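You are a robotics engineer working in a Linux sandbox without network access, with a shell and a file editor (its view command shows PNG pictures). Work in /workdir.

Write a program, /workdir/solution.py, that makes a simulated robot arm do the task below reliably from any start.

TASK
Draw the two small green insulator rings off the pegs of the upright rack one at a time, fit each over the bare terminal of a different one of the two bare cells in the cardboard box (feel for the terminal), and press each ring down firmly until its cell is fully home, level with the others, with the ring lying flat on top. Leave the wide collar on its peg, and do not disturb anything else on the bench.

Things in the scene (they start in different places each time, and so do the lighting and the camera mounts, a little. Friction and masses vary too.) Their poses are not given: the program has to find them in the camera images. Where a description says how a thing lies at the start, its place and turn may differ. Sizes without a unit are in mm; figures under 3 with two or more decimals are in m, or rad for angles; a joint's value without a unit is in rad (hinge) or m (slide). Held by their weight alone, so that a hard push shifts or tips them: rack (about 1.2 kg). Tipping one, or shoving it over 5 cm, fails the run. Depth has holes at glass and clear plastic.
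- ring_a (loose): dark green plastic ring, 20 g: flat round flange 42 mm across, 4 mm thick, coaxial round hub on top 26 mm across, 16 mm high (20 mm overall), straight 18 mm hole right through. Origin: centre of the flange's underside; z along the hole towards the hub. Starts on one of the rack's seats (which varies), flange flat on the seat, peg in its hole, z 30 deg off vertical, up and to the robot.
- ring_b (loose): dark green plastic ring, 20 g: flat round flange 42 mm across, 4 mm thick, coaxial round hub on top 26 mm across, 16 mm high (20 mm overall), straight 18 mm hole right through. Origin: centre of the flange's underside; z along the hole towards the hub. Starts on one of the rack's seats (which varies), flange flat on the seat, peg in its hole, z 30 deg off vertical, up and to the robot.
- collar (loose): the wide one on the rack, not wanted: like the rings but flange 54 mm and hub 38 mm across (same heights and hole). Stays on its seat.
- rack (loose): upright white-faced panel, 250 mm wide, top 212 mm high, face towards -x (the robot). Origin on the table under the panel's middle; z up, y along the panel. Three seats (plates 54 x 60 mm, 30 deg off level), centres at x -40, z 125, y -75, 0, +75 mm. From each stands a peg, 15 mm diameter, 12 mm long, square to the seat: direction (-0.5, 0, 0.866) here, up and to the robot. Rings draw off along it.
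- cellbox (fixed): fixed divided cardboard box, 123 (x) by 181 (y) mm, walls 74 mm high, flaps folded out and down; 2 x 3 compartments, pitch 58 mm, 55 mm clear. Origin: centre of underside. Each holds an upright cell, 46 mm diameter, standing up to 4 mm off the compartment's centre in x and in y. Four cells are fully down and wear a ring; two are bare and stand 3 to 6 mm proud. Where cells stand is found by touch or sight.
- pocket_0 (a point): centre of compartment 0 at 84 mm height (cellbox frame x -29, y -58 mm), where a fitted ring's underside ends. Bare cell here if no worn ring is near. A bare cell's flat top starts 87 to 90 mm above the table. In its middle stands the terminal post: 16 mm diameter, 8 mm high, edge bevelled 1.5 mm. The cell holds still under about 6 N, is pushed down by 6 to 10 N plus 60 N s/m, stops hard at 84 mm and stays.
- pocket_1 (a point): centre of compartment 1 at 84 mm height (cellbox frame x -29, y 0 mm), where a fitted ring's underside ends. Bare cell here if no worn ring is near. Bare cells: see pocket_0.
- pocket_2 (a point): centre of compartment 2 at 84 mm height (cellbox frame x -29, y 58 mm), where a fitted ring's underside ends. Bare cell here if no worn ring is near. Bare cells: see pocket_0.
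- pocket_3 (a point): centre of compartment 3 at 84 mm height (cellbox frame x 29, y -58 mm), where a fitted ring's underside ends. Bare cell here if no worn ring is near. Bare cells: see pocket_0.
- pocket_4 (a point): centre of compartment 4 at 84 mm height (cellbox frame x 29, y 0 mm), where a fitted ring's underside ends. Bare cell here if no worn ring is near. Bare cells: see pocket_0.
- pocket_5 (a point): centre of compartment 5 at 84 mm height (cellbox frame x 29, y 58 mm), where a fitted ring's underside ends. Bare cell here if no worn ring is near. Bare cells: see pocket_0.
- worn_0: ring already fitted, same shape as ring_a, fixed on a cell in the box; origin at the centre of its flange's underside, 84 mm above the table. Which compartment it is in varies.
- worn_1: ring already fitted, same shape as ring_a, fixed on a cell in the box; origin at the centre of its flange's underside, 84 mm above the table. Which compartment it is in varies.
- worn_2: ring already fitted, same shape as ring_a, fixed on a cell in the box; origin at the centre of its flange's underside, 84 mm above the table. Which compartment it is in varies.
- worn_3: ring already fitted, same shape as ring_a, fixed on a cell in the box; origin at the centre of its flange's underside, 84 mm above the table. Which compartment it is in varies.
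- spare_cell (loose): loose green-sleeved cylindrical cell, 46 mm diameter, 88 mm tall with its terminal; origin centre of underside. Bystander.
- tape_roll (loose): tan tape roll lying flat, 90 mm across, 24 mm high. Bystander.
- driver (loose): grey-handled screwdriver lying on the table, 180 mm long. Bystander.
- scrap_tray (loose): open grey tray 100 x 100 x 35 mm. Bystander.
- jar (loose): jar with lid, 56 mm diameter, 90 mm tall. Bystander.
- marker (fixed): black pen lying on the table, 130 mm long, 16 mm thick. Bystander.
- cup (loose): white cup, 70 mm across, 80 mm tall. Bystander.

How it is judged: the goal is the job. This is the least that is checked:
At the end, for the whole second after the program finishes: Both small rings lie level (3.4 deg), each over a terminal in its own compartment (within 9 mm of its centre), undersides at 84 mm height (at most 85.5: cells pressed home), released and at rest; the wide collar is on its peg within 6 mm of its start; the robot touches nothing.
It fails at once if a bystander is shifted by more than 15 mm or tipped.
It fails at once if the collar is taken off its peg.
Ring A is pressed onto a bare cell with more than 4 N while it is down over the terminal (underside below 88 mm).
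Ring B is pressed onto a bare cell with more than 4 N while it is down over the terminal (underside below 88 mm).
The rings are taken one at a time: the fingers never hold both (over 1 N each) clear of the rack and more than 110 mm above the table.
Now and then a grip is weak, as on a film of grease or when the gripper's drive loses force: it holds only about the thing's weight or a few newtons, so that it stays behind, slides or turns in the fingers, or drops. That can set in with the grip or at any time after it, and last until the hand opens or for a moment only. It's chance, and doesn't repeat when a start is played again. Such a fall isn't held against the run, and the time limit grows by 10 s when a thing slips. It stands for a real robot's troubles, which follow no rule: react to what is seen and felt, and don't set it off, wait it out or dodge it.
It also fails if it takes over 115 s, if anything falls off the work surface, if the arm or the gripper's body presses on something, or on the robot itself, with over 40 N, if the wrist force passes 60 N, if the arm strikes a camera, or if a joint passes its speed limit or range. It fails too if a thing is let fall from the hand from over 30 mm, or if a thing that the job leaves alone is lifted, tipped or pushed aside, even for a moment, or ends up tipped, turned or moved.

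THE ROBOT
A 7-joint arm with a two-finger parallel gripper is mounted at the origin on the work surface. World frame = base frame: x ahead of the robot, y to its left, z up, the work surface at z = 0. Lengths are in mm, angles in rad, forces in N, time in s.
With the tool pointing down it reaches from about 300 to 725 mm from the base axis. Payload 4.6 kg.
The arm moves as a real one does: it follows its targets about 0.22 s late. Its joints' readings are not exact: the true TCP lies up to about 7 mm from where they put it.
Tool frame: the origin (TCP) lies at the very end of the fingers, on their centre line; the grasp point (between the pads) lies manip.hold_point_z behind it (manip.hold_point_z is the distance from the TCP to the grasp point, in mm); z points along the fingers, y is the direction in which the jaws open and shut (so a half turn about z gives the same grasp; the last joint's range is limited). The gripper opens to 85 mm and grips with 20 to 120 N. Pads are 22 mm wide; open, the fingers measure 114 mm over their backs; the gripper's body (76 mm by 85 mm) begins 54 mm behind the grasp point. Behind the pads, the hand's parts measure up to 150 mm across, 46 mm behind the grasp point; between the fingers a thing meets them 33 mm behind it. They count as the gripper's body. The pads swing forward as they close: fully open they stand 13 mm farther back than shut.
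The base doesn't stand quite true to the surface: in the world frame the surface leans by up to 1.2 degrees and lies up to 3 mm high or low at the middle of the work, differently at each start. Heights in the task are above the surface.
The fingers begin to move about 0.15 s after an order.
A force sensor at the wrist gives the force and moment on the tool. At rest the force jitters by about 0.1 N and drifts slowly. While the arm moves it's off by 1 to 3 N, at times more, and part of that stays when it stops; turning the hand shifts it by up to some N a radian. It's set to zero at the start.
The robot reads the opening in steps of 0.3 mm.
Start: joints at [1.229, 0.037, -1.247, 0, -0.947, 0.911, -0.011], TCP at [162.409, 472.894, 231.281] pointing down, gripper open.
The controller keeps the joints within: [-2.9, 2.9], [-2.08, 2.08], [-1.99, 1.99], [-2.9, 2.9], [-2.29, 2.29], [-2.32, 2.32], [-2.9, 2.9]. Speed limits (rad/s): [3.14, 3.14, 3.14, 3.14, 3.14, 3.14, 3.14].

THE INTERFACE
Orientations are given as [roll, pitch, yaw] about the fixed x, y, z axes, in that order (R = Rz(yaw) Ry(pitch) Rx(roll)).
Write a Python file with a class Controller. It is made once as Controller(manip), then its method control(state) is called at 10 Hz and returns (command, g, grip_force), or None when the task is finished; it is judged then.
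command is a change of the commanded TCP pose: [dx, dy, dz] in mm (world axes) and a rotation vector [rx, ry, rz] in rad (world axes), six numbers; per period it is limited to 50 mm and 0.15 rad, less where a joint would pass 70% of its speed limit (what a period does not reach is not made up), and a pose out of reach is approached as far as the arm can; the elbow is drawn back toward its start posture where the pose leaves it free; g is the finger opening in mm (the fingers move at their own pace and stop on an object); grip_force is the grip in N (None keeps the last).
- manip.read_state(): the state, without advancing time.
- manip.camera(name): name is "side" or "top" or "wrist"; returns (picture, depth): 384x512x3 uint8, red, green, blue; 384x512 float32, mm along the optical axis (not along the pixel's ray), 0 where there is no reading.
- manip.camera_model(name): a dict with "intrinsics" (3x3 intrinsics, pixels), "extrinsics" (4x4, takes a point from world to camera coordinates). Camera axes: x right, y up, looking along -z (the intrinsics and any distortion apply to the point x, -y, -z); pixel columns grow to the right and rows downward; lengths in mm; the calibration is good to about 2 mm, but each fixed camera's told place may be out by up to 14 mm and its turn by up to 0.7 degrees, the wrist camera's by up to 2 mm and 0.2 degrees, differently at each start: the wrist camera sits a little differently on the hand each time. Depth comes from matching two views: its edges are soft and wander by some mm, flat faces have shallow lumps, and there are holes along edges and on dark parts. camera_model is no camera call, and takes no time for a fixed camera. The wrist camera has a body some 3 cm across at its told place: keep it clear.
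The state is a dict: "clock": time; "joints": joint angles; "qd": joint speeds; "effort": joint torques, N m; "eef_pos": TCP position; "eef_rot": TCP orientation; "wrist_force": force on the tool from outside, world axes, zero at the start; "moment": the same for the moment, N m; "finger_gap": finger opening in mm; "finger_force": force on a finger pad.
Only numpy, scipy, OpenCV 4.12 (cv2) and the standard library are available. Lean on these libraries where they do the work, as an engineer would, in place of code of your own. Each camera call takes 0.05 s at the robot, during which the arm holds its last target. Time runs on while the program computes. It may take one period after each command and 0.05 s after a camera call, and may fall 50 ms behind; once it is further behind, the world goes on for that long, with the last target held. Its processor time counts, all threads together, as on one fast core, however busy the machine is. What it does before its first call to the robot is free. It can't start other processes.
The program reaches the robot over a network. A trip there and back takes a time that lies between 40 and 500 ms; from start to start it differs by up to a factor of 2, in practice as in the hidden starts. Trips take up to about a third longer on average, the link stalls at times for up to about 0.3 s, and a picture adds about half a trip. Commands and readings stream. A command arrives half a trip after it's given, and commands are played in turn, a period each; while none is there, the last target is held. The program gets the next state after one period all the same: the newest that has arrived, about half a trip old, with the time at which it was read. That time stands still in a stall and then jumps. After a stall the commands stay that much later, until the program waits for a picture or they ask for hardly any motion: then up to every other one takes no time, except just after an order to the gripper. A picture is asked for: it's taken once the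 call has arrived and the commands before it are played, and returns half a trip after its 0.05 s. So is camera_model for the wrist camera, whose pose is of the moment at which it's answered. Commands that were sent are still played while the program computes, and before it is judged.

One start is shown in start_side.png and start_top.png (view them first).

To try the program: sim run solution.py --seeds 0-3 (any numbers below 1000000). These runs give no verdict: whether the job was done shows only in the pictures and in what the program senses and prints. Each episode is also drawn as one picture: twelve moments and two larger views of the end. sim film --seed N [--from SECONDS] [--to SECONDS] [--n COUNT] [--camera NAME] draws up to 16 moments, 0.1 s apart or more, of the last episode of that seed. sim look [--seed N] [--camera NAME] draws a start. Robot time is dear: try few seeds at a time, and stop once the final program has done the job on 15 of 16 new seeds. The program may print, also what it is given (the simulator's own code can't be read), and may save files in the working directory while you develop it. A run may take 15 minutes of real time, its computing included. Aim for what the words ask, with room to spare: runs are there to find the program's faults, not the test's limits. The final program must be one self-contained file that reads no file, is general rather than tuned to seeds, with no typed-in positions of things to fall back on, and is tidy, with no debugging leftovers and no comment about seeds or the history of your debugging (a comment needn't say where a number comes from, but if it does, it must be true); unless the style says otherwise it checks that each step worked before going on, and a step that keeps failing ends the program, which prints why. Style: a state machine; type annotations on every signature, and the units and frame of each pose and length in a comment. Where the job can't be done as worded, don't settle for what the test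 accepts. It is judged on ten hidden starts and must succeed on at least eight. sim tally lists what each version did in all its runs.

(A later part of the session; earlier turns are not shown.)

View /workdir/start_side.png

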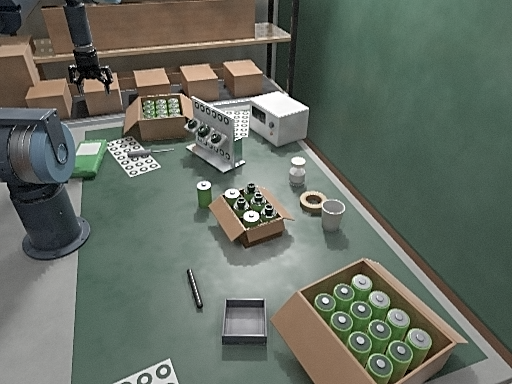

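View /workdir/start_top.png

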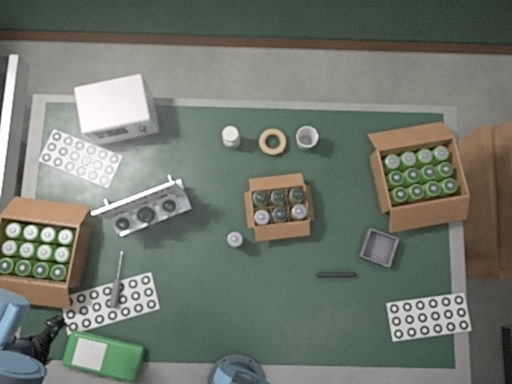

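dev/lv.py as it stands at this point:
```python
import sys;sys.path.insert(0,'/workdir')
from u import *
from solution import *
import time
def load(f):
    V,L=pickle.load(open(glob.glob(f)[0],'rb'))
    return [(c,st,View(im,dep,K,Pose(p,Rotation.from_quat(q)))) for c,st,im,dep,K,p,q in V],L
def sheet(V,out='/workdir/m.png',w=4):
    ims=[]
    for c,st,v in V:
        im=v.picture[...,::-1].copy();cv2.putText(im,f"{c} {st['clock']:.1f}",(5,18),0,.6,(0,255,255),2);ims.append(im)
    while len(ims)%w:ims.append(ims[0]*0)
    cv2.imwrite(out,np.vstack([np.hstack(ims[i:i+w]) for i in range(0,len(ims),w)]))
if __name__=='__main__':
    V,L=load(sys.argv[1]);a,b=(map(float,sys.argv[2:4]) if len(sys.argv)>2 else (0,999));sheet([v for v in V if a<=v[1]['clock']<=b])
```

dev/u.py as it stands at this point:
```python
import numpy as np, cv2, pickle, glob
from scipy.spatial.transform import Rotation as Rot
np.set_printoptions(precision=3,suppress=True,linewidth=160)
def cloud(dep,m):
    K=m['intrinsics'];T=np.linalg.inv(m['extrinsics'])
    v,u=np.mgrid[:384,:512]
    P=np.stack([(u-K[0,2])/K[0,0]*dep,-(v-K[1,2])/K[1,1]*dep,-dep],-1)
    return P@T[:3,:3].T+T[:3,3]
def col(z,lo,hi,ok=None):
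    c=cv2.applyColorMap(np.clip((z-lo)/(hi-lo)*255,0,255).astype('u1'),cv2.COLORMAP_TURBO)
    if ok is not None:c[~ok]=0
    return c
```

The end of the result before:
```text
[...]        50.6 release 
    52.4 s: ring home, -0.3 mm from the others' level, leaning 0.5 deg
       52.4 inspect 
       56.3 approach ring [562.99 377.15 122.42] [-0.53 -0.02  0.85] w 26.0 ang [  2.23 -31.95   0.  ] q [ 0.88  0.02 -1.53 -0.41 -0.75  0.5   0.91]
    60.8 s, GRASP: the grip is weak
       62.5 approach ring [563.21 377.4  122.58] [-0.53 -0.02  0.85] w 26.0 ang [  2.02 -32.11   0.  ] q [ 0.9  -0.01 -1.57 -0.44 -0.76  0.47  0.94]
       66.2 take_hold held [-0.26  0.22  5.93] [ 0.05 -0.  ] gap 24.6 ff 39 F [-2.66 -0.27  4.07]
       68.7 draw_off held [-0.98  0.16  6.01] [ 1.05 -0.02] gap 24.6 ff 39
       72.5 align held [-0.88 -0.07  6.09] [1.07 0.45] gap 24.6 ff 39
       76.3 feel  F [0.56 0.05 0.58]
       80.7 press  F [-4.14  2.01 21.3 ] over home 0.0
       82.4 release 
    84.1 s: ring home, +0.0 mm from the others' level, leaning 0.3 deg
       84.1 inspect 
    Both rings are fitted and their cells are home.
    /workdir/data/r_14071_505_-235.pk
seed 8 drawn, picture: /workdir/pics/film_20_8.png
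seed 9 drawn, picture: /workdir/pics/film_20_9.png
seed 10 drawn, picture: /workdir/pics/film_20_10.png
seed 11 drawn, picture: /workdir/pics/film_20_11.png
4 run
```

```bash
cd /workdir/dev; python3 lv.py '../data/r_14081*' 18 48; sim film --seed 10 --from 26 --to 28.6 --n 8 --camera side; sim film --seed 10 --from 26.5 --to 28.6 --n 8 --camera wrist
```

View /workdir/m.png

View /workdir/pics/film_20_10.png

```text
picture: /workdir/dev/pics/part_0_10.png
picture: /workdir/dev/pics/part_1_10.png
```

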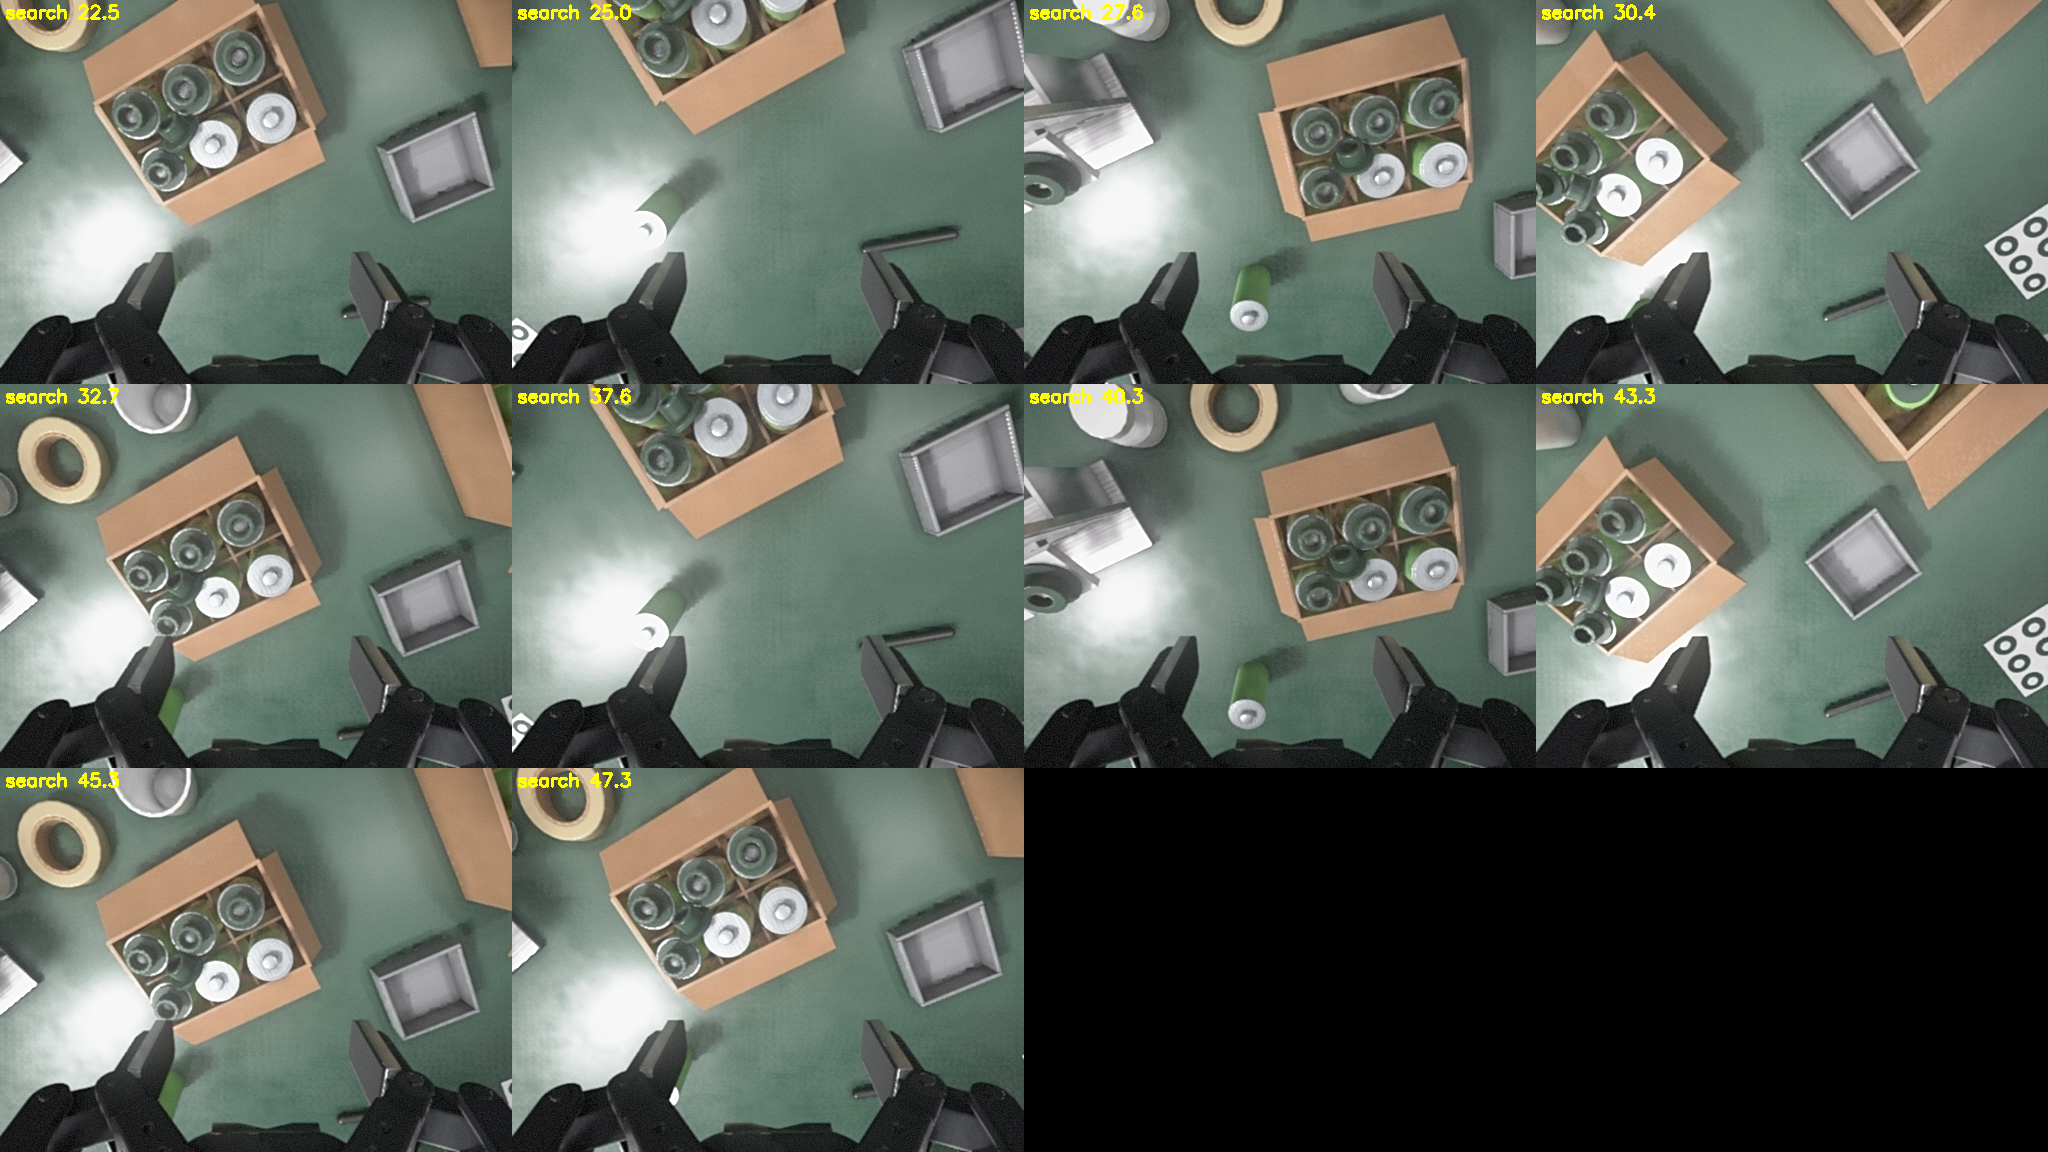

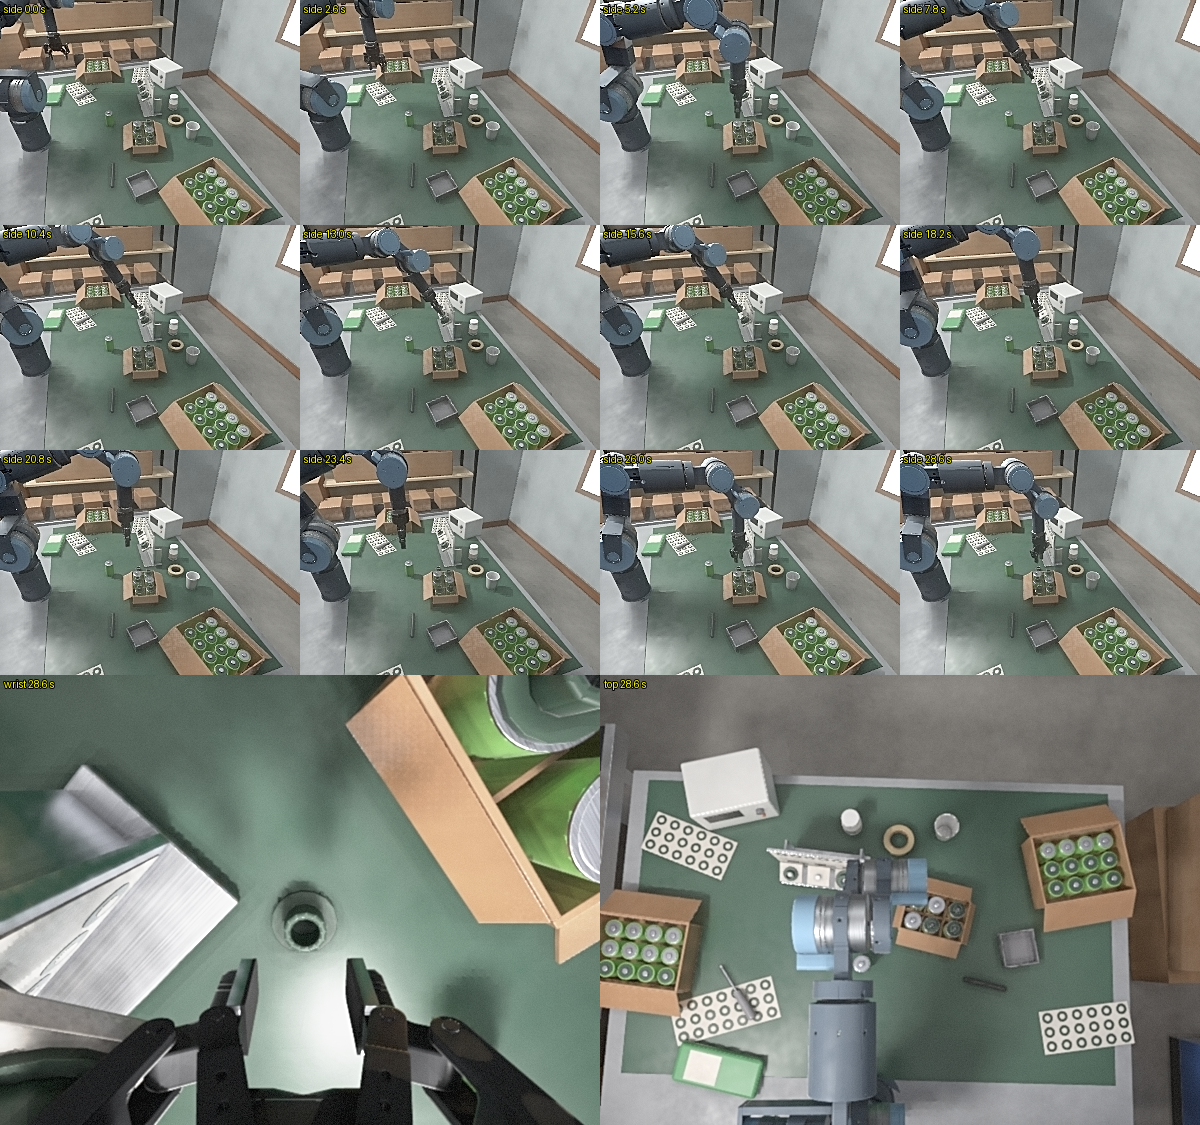

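```bash
cd /workdir/dev; cat > t4.py <<'E'
from lv import *
V,L=load('../data/r_14081*')
v=V[0][2];b=match_bands(v,box_bands,np.radians(np.arange(-20,21,2)))[0]
worn=[];
for p in b.to_world(POCKETS):
    top,rad=crown(v,Part(p,UP))
    if rad>10: worn.append(measure(v,RING,Part(top-20*UP,UP)))
for c,st,v in V[4:10]:
    t=time.time();r=find_stray_ring(v,worn,Part(np.array([650,130,125.]),UP),np.array([600,-100,0.]));print(c,r,r and (agreement(v,RING,r),np.degrees(angle_between(r.axis,UP)),v.table.height(r.origin)),time.time()-t)
ims=[]
for i in (0,2,3):
    c,st,v=V[i];T=Pose(st['eef_pos'],Rotation.from_euler('xyz',st['eef_rot']))
    g=cv2.morphologyEx(v.depth,cv2.MORPH_GRADIENT,np.ones((3,3)))<8
    Q=T.to_local(v.grid[v.valid&g]);Q=Q[(Q[:,2]<10)&(abs(Q[:,1])<90)&(abs(Q[:,0])<60)]
    im=np.zeros((560,720,3),'u1');im[::40]=60;im[:,::40]=60
    k=Q[:,2]>-120;Q=Q[k]
    im[((10-Q[:,2])*4).astype(int),((Q[:,1]+90)*4).astype(int)]=col(Q[:,0][:,None],-15,45)[:,0]
    ims.append(im);print(st['finger_gap'],[(z,round(np.percentile(Q[abs(Q[:,2]-z)<3,0],97),1)) for z in range(-15,-90,-10)])
cv2.imwrite('../m.png',np.hstack(ims))
E
python3 t4.py
```

View /workdir/m.png

```text
search Part(origin=array([ 616.894, -147.798,   85.899]), axis=array([0.818, 0.284, 0.501])) (0.45257249854463855, np.float64(59.963367184838425), np.float64(82.0050476775893)) 0.2292499542236328
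search None None 0.2048320770263672
search Part(origin=array([ 618.807, -147.574,   86.044]), axis=array([0.812, 0.286, 0.509])) (0.46321795036427715, np.float64(59.37063489533126), np.float64(81.73833481532179)) 0.2125849723815918
search None None 0.004371166229248047
search None None 0.004069089889526367
search Part(origin=array([ 616.944, -147.182,   86.72 ]), axis=array([0.841, 0.249, 0.48 ])) (0.44627746463385165, np.float64(61.30487624246699), np.float64(81.71348318336238)) 0.20348215103149414
84.90599999999999 [(-15, np.float64(9.8)), (-25, np.float64(11.7)), (-35, np.float64(11.4)), (-45, np.float64(11.8)), (-55, np.float64(14.1)), (-65, np.float64(13.4)), (-75, np.float64(17.6)), (-85, np.float64(18.0))]
40.05 [(-15, np.float64(11.5)), (-25, np.float64(11.8)), (-35, np.float64(11.6)), (-45, np.float64(13.8)), (-55, np.float64(13.4)), (-65, np.float64(17.0)), (-75, np.float64(17.7)), (-85, np.float64(18.0))]
24.564 [(-15, np.float64(11.7)), (-25, np.float64(11.9)), (-35, np.float64(11.8)), (-45, np.float64(13.8)), (-55, np.float64(12.9)), (-65, np.float64(17.3)), (-75, np.float64(17.6)), (-85, np.float64(18.0))]
```

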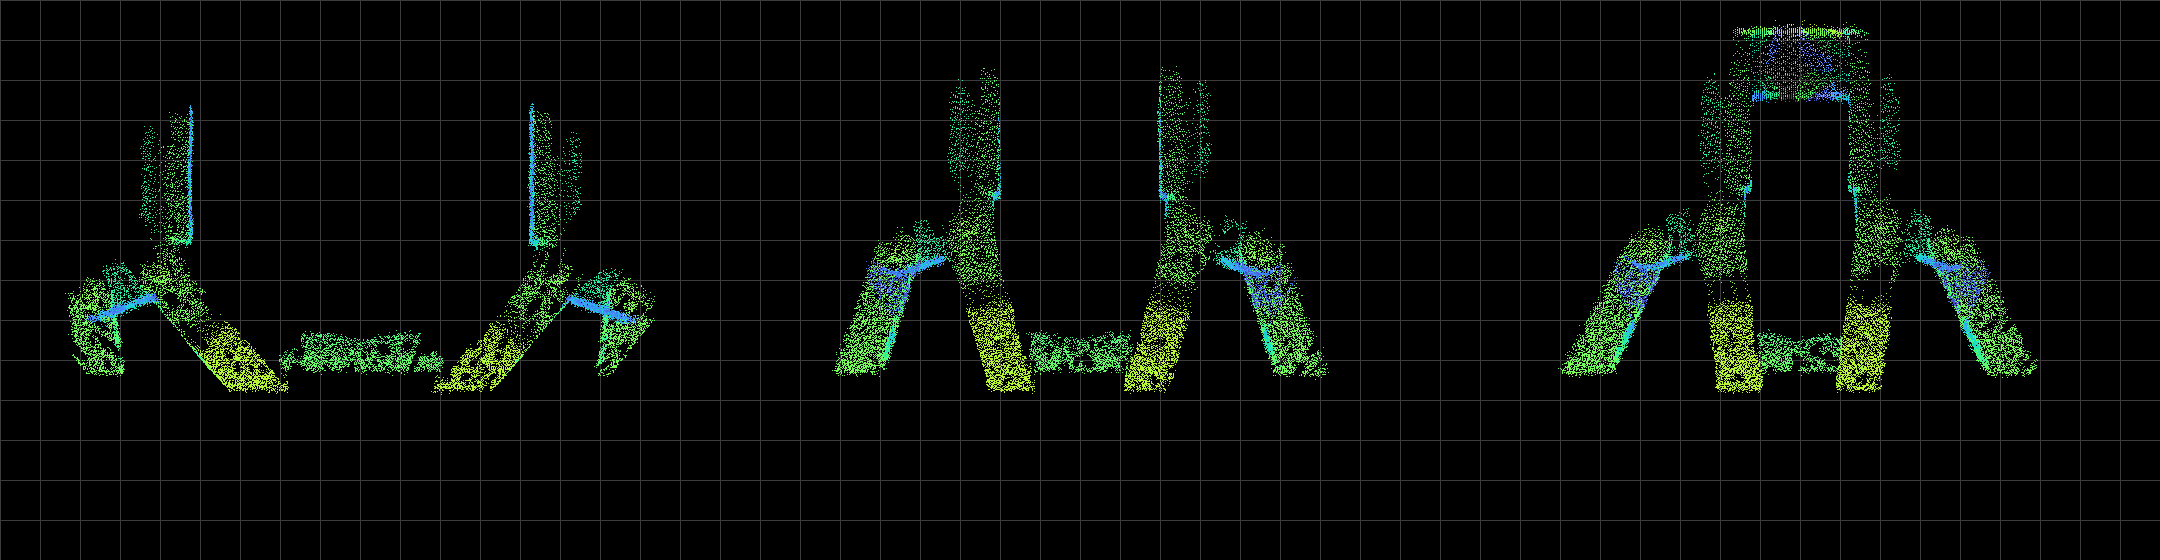

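```bash
cd /workdir/dev; cat > kin.py <<'E'
from u import *
from scipy.optimize import least_squares
from scipy.spatial.transform import Rotation
import itertools
S=[]
for f in glob.glob('../data/r_*.pk'):
    S+=[l[1] for l in pickle.load(open(f,'rb'))[1][::25]]
Q=np.array([s['joints'] for s in S]);P=np.array([s['eef_pos'] for s in S]);R=Rot.from_euler('xyz',[s['eef_rot'] for s in S])
def fk(Q,x,sg):
    ax=np.array([[0,0,1],[0,1,0],[0,-1,0],[0,0,sg[0]],[0,-1,0],[0,1,0],[0,0,sg[1]]],float)
    r=Rot.identity(len(Q));p=np.zeros((len(Q),3))
    for i in range(7):
        r=r*Rot.from_rotvec(Q[:,i:i+1]*ax[i]);p=p+r.apply(x[3*i:3*i+3])
    return p,r*Rot.from_euler('z',sg[2])
for sg in itertools.product((1,-1),(1,-1),(0,np.pi)):
    e=(fk(Q,np.zeros(21),sg)[1]*R.inv()).magnitude().max()
    if e<.02:break
print(sg,e)
x=least_squares(lambda x:np.r_[(fk(Q,x,sg)[0]-P).ravel(),x*1e-3],np.zeros(21));print(x.x.reshape(7,3),abs(x.fun).max());x=x.x
lim=np.array([2.9,2.08,1.99,2.9,2.29,2.32,2.9])-.05;q0=np.array([0,.037,-1.247,0,-.947,.911,0])
for z in(10,100,240):
  for pitch,yaw in((-40,0),(-30,0),(0,0),(40,0),(40,90)):
    o=''
    for r in range(300,800,40):
        T=Rotation.from_euler('ZYX',[np.radians(yaw),np.radians(pitch),np.pi])
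        def f(q):
            p,rr=fk(q[None],x,sg);return np.r_[p[0]-[r,0,z],300*(rr*T.inv()).as_rotvec()[0],(q-q0)*.5*[0,0,1,1,1,0,0]]
        s=least_squares(f,q0+[0,0,0,0,0,0,-np.radians(yaw)],bounds=(-lim,lim),max_nfev=40)
        o+=f" {r}:{'X' if abs(s.fun[:6]).max()>1 else ''}{s.x[2]:.1f}/{s.x[4]:.1f}"
    print(z,pitch,yaw,o)
E
python3 kin.py
```

```text
(1, 1, 3.141592653589793) 3.389802445086134e-05
[[  0.      4.28  295.29 ]
 [ -0.      4.28  277.35 ]
 [ -0.001   4.28  197.93 ]
 [  0.     -2.401 197.93 ]
 [  0.     -2.4   139.3  ]
 [ -0.     -2.4   183.885]
 [ -0.      0.    183.885]] 0.29528952360426597
10 -40 0  300:X-1.9/-2.2 340:X-1.9/-2.2 380:X-1.9/-2.2 420:X-1.9/-2.2 460:X-1.9/-2.2 500:-1.9/-2.2 540:-1.9/-1.7 580:-1.9/-1.4 620:-1.9/-1.3 660:-1.8/-1.2 700:-1.6/-1.1 740:-1.5/-1.1 780:-1.4/-1.0
10 -30 0  300:X-1.9/-2.2 340:X-1.9/-2.2 380:X-1.9/-2.2 420:X-1.9/-2.2 460:-1.9/-2.0 500:-1.8/-1.8 540:-1.9/-1.4 580:-1.8/-1.2 620:-1.7/-1.2 660:-1.6/-1.1 700:-1.5/-1.0 740:-1.3/-1.0 780:-1.2/-0.9
10 0 0  300:-1.8/-1.9 340:-1.8/-1.6 380:-1.8/-1.3 420:-1.7/-1.2 460:-1.6/-1.1 500:-1.5/-1.1 540:-1.4/-1.0 580:-1.2/-0.9 620:-1.1/-0.9 660:-1.0/-0.8 700:-0.8/-0.7 740:-0.6/-0.5 780:-0.4/-0.4
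10 40 0  300:-1.4/-1.0 340:-1.3/-1.0 380:-1.1/-0.9 420:-1.0/-0.8 460:-0.8/-0.7 500:-0.7/-0.6 540:-0.4/-0.4 580:X-0.0/-0.0 620:X-0.0/0.0 660:X-0.0/0.0 700:X-0.0/0.0 740:X-0.0/0.0 780:X-0.0/-0.0
10 40 90  300:-1.9/-1.3 340:-1.8/-1.2 380:-1.7/-1.2 420:-1.6/-1.1 460:-1.5/-1.1 500:-1.4/-1.0 540:-1.3/-1.0 580:-1.1/-0.9 620:-1.0/-0.8 660:-0.8/-0.7 700:-0.7/-0.6 740:-0.5/-0.4 780:-0.0/0.0
100 -40 0  300:X-1.9/-2.2 340:X-1.9/-2.2 380:X-1.9/-2.2 420:X-1.9/-2.2 460:X-1.9/-2.2 500:-1.9/-1.9 540:-1.9/-1.6 580:-1.9/-1.3 620:-1.8/-1.2 660:-1.7/-1.2 700:-1.6/-1.1 740:-1.5/-1.1 780:-1.4/-1.0
100 -30 0  300:X-1.9/-2.2 340:X-1.9/-2.2 380:X-1.9/-2.2 420:-1.9/-2.1 460:-1.8/-1.9 500:-1.9/-1.5 540:-1.9/-1.3 580:-1.8/-1.2 620:-1.7/-1.2 660:-1.5/-1.1 700:-1.4/-1.0 740:-1.3/-1.0 780:-1.2/-0.9
100 0 0  300:-1.8/-1.6 340:-1.8/-1.4 380:-1.8/-1.2 420:-1.7/-1.2 460:-1.5/-1.1 500:-1.4/-1.0 540:-1.3/-1.0 580:-1.2/-0.9 620:-1.0/-0.8 660:-0.9/-0.7 700:-0.7/-0.6 740:-0.5/-0.5 780:-0.3/-0.3
100 40 0  300:-1.4/-1.0 340:-1.3/-1.0 380:-1.1/-0.9 420:-1.0/-0.8 460:-0.8/-0.7 500:-0.6/-0.6 540:-0.4/-0.4 580:X-0.0/-0.1 620:X-0.0/-0.1 660:X-0.0/0.0 700:X-0.0/0.0 740:X-0.0/0.0 780:X-0.0/0.0
100 40 90  300:-1.9/-1.3 340:-1.8/-1.2 380:-1.7/-1.2 420:-1.6/-1.1 460:-1.5/-1.1 500:-1.4/-1.0 540:-1.2/-0.9 580:-1.1/-0.9 620:-1.0/-0.8 660:-0.8/-0.7 700:-0.7/-0.6 740:-0.4/-0.4 780:X-0.0/0.0
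240 -40 0  300:X-1.9/-2.2 340:X-1.9/-2.2 380:-1.9/-2.1 420:-1.9/-1.8 460:-1.9/-1.6 500:-1.9/-1.5 540:-1.8/-1.3 580:-1.8/-1.2 620:-1.7/-1.2 660:-1.6/-1.1 700:-1.5/-1.1 740:-1.4/-1.0 780:-1.2/-0.9
240 -30 0  300:-1.9/-1.8 340:-1.9/-1.7 380:-1.9/-1.5 420:-1.9/-1.3 460:-1.9/-1.3 500:-1.8/-1.2 540:-1.7/-1.2 580:-1.6/-1.1 620:-1.5/-1.1 660:-1.4/-1.0 700:-1.3/-1.0 740:-1.1/-0.9 780:-1.0/-0.8
240 0 0  300:-1.7/-1.2 340:-1.6/-1.1 380:-1.5/-1.1 420:-1.4/-1.1 460:-1.3/-1.0 500:-1.2/-0.9 540:-1.1/-0.9 580:-1.0/-0.8 620:-0.9/-0.7 660:-0.7/-0.6 700:-0.5/-0.5 740:-0.2/-0.2 780:X-0.0/-0.0
240 40 0  300:-1.3/-1.0 340:-1.1/-0.9 380:-1.0/-0.8 420:-0.9/-0.7 460:-0.7/-0.6 500:-0.5/-0.4 540:X-0.0/-0.3 580:X-0.0/-0.3 620:X-0.0/-0.2 660:X-0.0/-0.1 700:X-0.0/-0.1 740:X0.0/-0.0 780:X-0.0/-0.0
240 40 90  300:-1.7/-1.2 340:-1.6/-1.1 380:-1.6/-1.1 420:-1.5/-1.0 460:-1.4/-1.0 500:-1.2/-0.9 540:-1.1/-0.9 580:-1.0/-0.8 620:-0.9/-0.7 660:-0.7/-0.6 700:-0.5/-0.4 740:-0.1/-0.1 780:X-0.0/0.0
```

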